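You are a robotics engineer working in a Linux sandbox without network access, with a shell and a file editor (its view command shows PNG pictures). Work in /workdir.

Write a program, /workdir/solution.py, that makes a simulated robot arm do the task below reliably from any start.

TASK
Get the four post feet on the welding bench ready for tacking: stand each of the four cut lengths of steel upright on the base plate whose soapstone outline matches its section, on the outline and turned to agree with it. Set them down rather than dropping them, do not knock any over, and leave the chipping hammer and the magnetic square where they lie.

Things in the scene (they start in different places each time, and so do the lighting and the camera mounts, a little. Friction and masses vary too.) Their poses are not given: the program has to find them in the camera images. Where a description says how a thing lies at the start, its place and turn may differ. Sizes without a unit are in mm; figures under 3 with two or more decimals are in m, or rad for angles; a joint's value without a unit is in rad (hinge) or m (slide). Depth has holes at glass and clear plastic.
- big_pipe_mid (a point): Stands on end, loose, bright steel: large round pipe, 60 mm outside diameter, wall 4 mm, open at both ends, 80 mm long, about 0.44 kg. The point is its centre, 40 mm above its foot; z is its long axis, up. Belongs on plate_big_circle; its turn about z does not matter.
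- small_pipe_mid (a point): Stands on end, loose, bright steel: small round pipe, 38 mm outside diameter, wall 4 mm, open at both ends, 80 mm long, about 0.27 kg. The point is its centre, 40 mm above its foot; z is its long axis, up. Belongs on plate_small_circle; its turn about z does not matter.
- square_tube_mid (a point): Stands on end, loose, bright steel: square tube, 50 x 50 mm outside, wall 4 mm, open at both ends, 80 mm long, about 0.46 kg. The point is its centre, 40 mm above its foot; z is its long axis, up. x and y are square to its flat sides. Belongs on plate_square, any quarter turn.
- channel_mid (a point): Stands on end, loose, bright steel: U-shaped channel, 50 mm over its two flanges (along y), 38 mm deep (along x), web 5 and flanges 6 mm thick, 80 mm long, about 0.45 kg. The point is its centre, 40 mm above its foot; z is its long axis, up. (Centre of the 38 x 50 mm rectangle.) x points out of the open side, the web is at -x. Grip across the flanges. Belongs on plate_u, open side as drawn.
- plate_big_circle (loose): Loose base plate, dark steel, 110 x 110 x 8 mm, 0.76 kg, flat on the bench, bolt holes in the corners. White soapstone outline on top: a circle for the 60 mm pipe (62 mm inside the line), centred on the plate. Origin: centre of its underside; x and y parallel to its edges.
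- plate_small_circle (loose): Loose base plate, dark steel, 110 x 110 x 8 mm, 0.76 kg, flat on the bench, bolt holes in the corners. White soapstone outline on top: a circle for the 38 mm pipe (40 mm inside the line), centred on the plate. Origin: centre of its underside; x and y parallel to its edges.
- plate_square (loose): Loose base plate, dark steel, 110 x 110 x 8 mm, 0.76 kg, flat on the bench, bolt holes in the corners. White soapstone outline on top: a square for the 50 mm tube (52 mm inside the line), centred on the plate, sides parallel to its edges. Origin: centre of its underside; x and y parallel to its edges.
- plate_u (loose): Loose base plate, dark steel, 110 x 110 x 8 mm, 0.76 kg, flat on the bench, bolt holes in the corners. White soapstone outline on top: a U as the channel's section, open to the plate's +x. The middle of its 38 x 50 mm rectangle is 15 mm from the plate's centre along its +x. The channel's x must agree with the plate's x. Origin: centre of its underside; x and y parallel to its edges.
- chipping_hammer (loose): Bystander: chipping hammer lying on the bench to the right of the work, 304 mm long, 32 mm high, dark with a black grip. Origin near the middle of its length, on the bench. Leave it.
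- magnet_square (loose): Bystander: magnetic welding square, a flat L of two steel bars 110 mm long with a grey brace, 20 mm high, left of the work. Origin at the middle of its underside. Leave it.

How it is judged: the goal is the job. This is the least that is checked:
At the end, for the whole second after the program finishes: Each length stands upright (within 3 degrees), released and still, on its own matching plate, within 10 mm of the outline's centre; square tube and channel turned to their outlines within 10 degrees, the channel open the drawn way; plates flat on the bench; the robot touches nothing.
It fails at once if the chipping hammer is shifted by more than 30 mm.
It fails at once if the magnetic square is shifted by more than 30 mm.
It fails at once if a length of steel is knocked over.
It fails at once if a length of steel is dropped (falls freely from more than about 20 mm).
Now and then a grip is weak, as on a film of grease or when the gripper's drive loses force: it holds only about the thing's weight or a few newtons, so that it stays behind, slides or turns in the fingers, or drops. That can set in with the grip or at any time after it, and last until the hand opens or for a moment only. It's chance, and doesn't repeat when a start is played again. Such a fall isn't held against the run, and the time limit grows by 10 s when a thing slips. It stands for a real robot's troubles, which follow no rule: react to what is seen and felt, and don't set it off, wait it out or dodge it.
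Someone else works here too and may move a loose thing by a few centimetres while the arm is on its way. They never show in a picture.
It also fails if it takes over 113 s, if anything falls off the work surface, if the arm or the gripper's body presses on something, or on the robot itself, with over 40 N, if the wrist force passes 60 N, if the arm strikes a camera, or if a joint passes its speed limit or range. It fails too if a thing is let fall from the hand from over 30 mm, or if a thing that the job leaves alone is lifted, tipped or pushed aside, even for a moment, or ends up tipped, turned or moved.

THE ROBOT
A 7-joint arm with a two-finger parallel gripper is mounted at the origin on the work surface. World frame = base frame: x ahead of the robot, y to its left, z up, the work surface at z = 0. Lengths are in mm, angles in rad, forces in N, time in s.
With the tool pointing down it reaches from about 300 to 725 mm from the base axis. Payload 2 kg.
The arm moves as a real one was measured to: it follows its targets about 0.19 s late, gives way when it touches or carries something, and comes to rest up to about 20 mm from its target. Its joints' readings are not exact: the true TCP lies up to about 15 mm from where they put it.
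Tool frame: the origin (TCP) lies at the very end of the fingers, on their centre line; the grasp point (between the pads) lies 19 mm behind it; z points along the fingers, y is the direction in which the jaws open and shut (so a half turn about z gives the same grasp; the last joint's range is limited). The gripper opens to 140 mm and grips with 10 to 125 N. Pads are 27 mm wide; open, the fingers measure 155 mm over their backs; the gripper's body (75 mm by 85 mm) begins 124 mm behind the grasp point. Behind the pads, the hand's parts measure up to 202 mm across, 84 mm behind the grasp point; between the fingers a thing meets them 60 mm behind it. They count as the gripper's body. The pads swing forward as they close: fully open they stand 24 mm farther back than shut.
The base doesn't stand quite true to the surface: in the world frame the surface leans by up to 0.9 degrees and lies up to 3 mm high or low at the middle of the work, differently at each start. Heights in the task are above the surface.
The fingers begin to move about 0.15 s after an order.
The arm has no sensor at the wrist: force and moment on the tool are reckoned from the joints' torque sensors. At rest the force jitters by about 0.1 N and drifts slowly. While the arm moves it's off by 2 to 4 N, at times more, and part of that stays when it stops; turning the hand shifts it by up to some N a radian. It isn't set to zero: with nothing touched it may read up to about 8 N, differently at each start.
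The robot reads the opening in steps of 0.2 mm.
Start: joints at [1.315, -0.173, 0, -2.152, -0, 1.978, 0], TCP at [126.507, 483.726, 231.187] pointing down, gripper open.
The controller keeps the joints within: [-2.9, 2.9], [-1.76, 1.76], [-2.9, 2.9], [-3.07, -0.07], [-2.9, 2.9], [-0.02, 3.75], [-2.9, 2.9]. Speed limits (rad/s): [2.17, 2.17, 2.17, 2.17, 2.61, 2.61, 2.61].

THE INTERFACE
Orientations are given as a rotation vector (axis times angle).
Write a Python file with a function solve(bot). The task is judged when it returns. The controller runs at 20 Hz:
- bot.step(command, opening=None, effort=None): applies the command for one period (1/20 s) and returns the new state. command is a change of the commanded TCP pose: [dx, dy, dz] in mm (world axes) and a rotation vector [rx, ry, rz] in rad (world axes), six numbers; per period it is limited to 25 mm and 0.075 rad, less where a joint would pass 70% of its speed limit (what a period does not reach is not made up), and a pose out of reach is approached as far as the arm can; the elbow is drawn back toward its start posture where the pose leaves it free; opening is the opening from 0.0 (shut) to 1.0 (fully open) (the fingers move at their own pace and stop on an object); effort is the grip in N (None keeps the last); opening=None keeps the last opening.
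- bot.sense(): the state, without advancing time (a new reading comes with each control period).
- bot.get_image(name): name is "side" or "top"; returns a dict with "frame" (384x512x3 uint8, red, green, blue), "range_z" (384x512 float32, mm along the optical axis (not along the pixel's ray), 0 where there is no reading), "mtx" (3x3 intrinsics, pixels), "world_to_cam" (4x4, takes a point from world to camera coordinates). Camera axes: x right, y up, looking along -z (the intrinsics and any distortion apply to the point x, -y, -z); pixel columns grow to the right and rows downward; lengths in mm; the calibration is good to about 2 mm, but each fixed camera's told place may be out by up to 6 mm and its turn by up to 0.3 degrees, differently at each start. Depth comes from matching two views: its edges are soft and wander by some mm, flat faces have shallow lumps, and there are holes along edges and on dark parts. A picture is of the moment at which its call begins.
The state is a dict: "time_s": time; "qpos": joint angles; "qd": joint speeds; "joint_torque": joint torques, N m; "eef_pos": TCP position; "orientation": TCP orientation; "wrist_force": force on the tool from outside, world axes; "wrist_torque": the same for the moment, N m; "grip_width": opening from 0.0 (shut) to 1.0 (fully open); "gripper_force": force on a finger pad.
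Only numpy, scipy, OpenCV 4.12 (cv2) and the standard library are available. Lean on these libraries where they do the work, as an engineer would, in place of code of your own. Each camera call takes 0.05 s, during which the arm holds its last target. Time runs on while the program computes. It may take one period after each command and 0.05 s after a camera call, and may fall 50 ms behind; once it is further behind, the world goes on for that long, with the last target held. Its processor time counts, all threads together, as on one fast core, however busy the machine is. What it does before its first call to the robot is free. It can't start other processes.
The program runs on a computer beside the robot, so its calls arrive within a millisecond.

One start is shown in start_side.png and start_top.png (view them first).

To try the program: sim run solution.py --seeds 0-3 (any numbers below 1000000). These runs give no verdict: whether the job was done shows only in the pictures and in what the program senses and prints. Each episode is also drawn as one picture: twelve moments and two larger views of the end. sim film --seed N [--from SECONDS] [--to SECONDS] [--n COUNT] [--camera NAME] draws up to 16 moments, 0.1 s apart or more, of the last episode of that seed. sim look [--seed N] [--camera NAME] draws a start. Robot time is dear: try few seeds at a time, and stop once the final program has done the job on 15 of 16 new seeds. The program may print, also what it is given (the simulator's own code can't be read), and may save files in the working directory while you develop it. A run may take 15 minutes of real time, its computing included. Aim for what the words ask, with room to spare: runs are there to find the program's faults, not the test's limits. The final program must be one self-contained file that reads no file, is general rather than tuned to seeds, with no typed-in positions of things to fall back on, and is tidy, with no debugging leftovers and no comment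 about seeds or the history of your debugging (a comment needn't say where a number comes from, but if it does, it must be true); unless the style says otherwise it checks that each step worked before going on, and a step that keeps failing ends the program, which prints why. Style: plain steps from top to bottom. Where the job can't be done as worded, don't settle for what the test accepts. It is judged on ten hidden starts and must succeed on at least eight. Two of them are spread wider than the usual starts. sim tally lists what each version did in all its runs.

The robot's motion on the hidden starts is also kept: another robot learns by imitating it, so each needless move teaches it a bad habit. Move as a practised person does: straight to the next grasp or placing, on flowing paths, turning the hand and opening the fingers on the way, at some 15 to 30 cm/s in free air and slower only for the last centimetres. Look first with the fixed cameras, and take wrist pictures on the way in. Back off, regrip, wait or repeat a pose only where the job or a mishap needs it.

View /workdir/start_side.png

View /workdir/start_top.png

```bash
cd /workdir; ls -la; sim --help; sim run --help; sim look --help; sim film --help; python3 -V; nproc
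```

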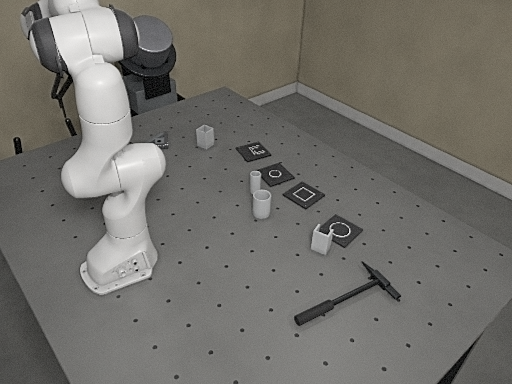

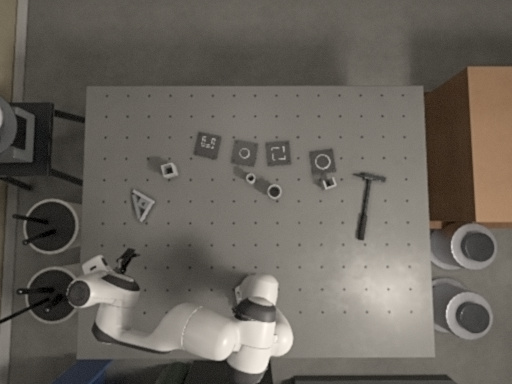

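```text
total 536
drwxr-xr-x  3 agent agent   4096 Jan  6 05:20 .
drwxr-xr-x 23 root  root    4096 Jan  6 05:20 ..
drwxr-xr-x  2 agent agent   4096 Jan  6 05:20 pics
-rw-r--r--  1 agent agent 287946 Jan  1  1970 start_side.png
-rw-r--r--  1 agent agent 243327 Jan  1  1970 start_top.png
usage: sim [-h] {run,look,film,tally} ...

positional arguments:
  {run,look,film,tally}

options:
  -h, --help            show this help message and exit
usage: sim run [-h] [--seeds SEEDS] [--film] program

positional arguments:
  program

options:
  -h, --help     show this help message and exit
  --seeds SEEDS
  --film
usage: sim look [-h] [--seed SEED] [--camera CAMERA]

options:
  -h, --help       show this help message and exit
  --seed SEED
  --camera CAMERA
usage: sim film [-h] [--seed SEED] [--from START] [--to STOP] [--n N]
                [--camera CAMERA]

options:
  -h, --help       show this help message and exit
  --seed SEED
  --from START
  --to STOP
  --n N
  --camera CAMERA
Python 3.13.15
4
```

```bash
cd /workdir; mkdir -p data; cat > cap.py <<'E'
import numpy as np, pickle, time, os
def solve(bot):
    s=bot.sense(); print(s)
    d={'s':s,'top':[], 'side':[]}
    for i in range(4):
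        for n in ('top','side'):
            d[n].append(bot.get_image(n))
    print(bot.sense()['time_s'])
    for n in ('top','side'): print(d[n][0]['mtx'], np.linalg.inv(d[n][0]['world_to_cam']))
    k=len(os.listdir('/workdir/data'))
    pickle.dump(d,open('/workdir/data/c%d_%d.pkl'%(k,os.getpid()),'wb'))
E
sim run cap.py --seeds 0-3; ls data pics; sim tally
```

```text
seed 0: ran (1.7 s)
  peaks (forces smoothed over 0.04 s; joint_speed as a share of its limit): {'wrist_N': 0.03, 'joint_speed': 0.0}
  printed:
    {'time_s': 0.0, 'qpos': array([ 1.31499427e+00, -1.73399541e-01,  1.11255094e-05, -2.15426341e+00,
           -3.71594892e-07,  1.97851148e+00,  1.09313160e-05]), 'qd': array([-6.53494847e-04, -7.11624503e-04, -6.10067614e-04, -1.79612958e-04,
            2.91332264e-04,  1.15280955e-03, -3.86499545e-05]), 'joint_torque': array([  0.96392807, -28.90850509,   0.74145436,  25.58975002,
             1.20999401,   2.00376886,  -0.13982146]), 'eef_pos': array([126.24551009, 482.73666912, 229.9935616 ]), 'orientation': array([ 2.48550634,  1.91906537, -0.00292125]), 'wrist_force': array([ 2.72436221,  3.71845821, -6.13159782]), 'wrist_torque': array([ 0.4968445 , -0.74644564, -0.23402328]), 'gripper_force': 0.0, 'grip_width': 0.999242857142857}
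    0.4
    [[347.52623038   0.         252.91099797]
     [  0.         347.52623038 187.90709284]
     [  0.           0.           1.        ]] [[-7.34783272e-03  9.95467817e-01 -9.48147335e-02  3.23840154e+02]
     [-9.99946591e-01 -8.00368394e-03 -6.53874634e-03  2.04737523e+00]
     [-7.26797871e-03  9.47616240e-02  9.95473461e-01  1.59581803e+03]
     [ 0.00000000e+00  0.00000000e+00  0.00000000e+00  1.00000000e+00]]
    [[433.86860343   0.         250.71393468]
     [  0.         433.86860343 186.6895261 ]
     [  0.           0.           1.        ]] [[ 7.75048000e-01  3.79174094e-01 -5.05497384e-01 -3.05514522e+02]
     [-6.31901414e-01  4.66455971e-01 -6.18966421e-01 -9.37949055e+02]
     [ 1.09624118e-03  7.99153198e-01  6.01126413e-01  9.78872683e+02]
     [ 0.00000000e+00  0.00000000e+00  0.00000000e+00  1.00000000e+00]]
seed 1: ran (1.7 s)
  peaks (forces smoothed over 0.04 s; joint_speed as a share of its limit): {'wrist_N': 0.03, 'joint_speed': 0.0}
  printed:
    {'time_s': 0.0, 'qpos': array([ 1.31500118e+00, -1.73360615e-01,  1.39082751e-06, -2.15424874e+00,
            1.87548671e-06,  1.97853505e+00, -2.83892344e-06]), 'qd': array([-0.00066728,  0.00026859,  0.0007434 ,  0.0005409 ,  0.00043459,
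            0.00051285,  0.00044484]), 'joint_torque': array([  0.49226168, -25.94830467,   0.34379048,  26.11334357,
             0.68913559,   3.51594418,  -0.11424671]), 'eef_pos': array([126.24868211, 482.74674396, 229.98312009]), 'orientation': array([ 2.48549857,  1.9190796 , -0.00292572]), 'wrist_force': array([ 0.13441924, -4.6270611 , -1.61031281]), 'wrist_torque': array([-0.23865792,  0.05370944, -0.2022141 ]), 'gripper_force': 0.0, 'grip_width': 0.999242857142857}
    0.4
    [[347.52623038   0.         252.91099797]
     [  0.         347.52623038 187.90709284]
     [  0.           0.           1.        ]] [[-2.01429647e-02  9.95781380e-01 -8.95192945e-02  3.25988476e+02]
     [-9.99793108e-01 -2.03153096e-02 -1.01441568e-03  2.72718010e+01]
     [-2.82874843e-03  8.94803403e-02  9.95984572e-01  1.61598390e+03]
     [ 0.00000000e+00  0.00000000e+00  0.00000000e+00  1.00000000e+00]]
    [[433.86860343   0.         250.71393468]
     [  0.         433.86860343 186.6895261 ]
     [  0.           0.           1.        ]] [[ 7.59953225e-01  4.21282352e-01 -4.94966944e-01 -2.93733708e+02]
     [-6.49264720e-01  4.56362335e-01 -6.08431378e-01 -9.14590715e+02]
     [-3.04371313e-02  7.83743963e-01  6.20337797e-01  1.00852314e+03]
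     [ 0.00000000e+00  0.00000000e+00  0.00000000e+00  1.00000000e+00]]
seed 2: ran (1.7 s)
  peaks (forces smoothed over 0.04 s; joint_speed as a share of its limit): {'wrist_N': 0.04, 'joint_speed': 0.0}
  printed:
    {'time_s': 0.0, 'qpos': array([ 1.31501039e+00, -1.73399973e-01,  5.65796455e-06, -2.15426905e+00,
           -5.77005614e-06,  1.97853541e+00,  1.82397074e-06]), 'qd': array([ 4.93495090e-04,  4.95257434e-04,  5.47389792e-04, -3.42856611e-04,
            4.85629694e-04, -4.19768186e-05,  9.43408571e-05]), 'joint_torque': array([ 2.39786563e-02, -2.85624403e+01, -9.01801319e-02,  2.68581555e+01,
            2.46039321e-01,  3.10714394e+00, -3.39695687e-02]), 'eef_pos': array([126.24326064, 482.74349202, 229.99320229]), 'orientation': array([ 2.48549181,  1.91909776, -0.00289413]), 'wrist_force': array([-0.21726289, -0.87348156, -5.54995971]), 'wrist_torque': array([ 0.17761435,  0.40239443, -0.07261689]), 'gripper_force': 0.0, 'grip_width': 0.999242857142857}
    0.4
    [[347.52623038   0.         252.91099797]
     [  0.         347.52623038 187.90709284]
     [  0.           0.           1.        ]] [[ 1.45457317e-02  9.94643656e-01 -1.02334843e-01  3.13075168e+02]
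     [-9.99850512e-01  1.54254880e-02  7.81069711e-03  2.60472767e+01]
     [ 9.34742522e-03  1.02205933e-01  9.94719344e-01  1.61872587e+03]
     [ 0.00000000e+00  0.00000000e+00  0.00000000e+00  1.00000000e+00]]
    [[433.86860343   0.         250.71393468]
     [  0.         433.86860343 186.6895261 ]
     [  0.           0.           1.        ]] [[ 7.62668000e-01  3.93524370e-01 -5.13299222e-01 -3.12600235e+02]
     [-6.46773325e-01  4.69742612e-01 -6.00854512e-01 -9.22034483e+02]
     [ 4.66762356e-03  7.90240754e-01  6.12778724e-01  1.00773315e+03]
     [ 0.00000000e+00  0.00000000e+00  0.00000000e+00  1.00000000e+00]]
seed 3: ran (1.7 s)
  peaks (forces smoothed over 0.04 s; joint_speed as a share of its limit): {'wrist_N': 0.05, 'joint_speed': 0.0}
  printed:
    {'time_s': 0.0, 'qpos': array([ 1.31500372e+00, -1.73393022e-01, -1.20928656e-06, -2.15426354e+00,
            1.11212448e-05,  1.97852588e+00,  3.75947127e-06]), 'qd': array([ 1.66164687e-04,  7.26363775e-04,  3.33992935e-04, -3.82448055e-04,
           -1.45822937e-04,  9.08896468e-04,  3.31177024e-05]), 'joint_torque': array([  1.32227809, -25.11435348,   1.17687729,  22.98342613,
             0.89033428,   2.21822225,   0.03662666]), 'eef_pos': array([126.2445037 , 482.74140983, 229.99150601]), 'orientation': array([ 2.48551813,  1.91907428, -0.00292379]), 'wrist_force': array([2.08413704, 0.71102931, 1.59979811]), 'wrist_torque': array([ 0.10045679, -0.16664237, -0.06939797]), 'gripper_force': 0.0, 'grip_width': 0.999242857142857}
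    0.4
    [[347.52623038   0.         252.91099797]
     [  0.         347.52623038 187.90709284]
     [  0.           0.           1.        ]] [[ 2.34708222e-02  9.95554816e-01 -9.12125481e-02  3.06280641e+02]
     [-9.99685708e-01  2.25680516e-02 -1.09164043e-02  1.91117038e+01]
     [-8.80938934e-03  9.14400977e-02  9.95771612e-01  1.61599265e+03]
     [ 0.00000000e+00  0.00000000e+00  0.00000000e+00  1.00000000e+00]]
    [[433.86860343   0.         250.71393468]
     [  0.         433.86860343 186.6895261 ]
     [  0.           0.           1.        ]] [[ 7.63390500e-01  3.73102651e-01 -5.27284891e-01 -3.40748526e+02]
     [-6.45629005e-01  4.65951052e-01 -6.05022979e-01 -9.10102437e+02]
     [ 1.99532726e-02  8.02299214e-01  5.96588500e-01  9.66438512e+02]
     [ 0.00000000e+00  0.00000000e+00  0.00000000e+00  1.00000000e+00]]
4 run
data:
c0_865.pkl
c1_864.pkl
c2_860.pkl
c3_866.pkl

pics:
version 1, cap.py: 4 runs, on seeds 0-3; peak wrist force 0 N, highest fall 0 mm, largest shift of a thing to be left alone 0 mm
The program as it stands hasn't run.
```

```bash
cd /workdir; cat > v.py <<'E'
import pickle,glob,cv2,numpy as np
fs=sorted(glob.glob('data/c*.pkl'))
rows=[];rows2=[]
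for f in fs:
    d=pickle.load(open(f,'rb'))
    t=d['top'][0]
    im=t['frame'][110:240,120:400,::-1]
    z=t['range_z']; K=t['mtx'];T=np.linalg.inv(t['world_to_cam'])
    v,u=np.mgrid[:384,:512]
    P=np.stack([(u-K[0,2])/K[0,0]*z,-(v-K[1,2])/K[1,1]*z,-z],-1)@T[:3,:3].T+T[:3,3]
    h=cv2.applyColorMap(np.clip((P[...,2]+20)*2.2,0,255).astype('u1'),cv2.COLORMAP_JET);h[z==0]=0
    rows.append(cv2.resize(np.hstack([im,h[110:240,120:400]]),None,fx=3,fy=3,interpolation=cv2.INTER_NEAREST))
    t=d['side'][0]
    im=t['frame'][110:280,160:400,::-1]
    z=t['range_z']; K=t['mtx'];T=np.linalg.inv(t['world_to_cam'])
    P=np.stack([(u-K[0,2])/K[0,0]*z,-(v-K[1,2])/K[1,1]*z,-z],-1)@T[:3,:3].T+T[:3,3]
    h=cv2.applyColorMap(np.clip((P[...,2]+20)*2.2,0,255).astype('u1'),cv2.COLORMAP_JET);h[z==0]=0
    rows2.append(cv2.resize(np.hstack([im,h[110:280,160:400]]),None,fx=3,fy=3,interpolation=cv2.INTER_NEAREST))
    a=np.array([x['frame'] for x in d['top']],float); print(a.std(0,ddof=1).mean())
    a=np.array([x['range_z'] for x in d['top']],float)[:,200:230,170:340]; print(np.median(a.std(0,ddof=1)))
cv2.imwrite('a.png',np.vstack(rows));cv2.imwrite('b.png',np.vstack(rows2))
E
python3 v.py; python3 -c "import matplotlib"
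```

View /workdir/a.png

View /workdir/b.png

```text
1.5279502619917342
3.543360811377477
1.3972085928519544
3.6006578261799866
1.366890190416204
3.4025181392414074
1.5586242026462322
3.4798773044584173
Traceback (most recent call last):
  File "<string>", line 1, in <module>
    import matplotlib
ModuleNotFoundError: No module named 'matplotlib'
```

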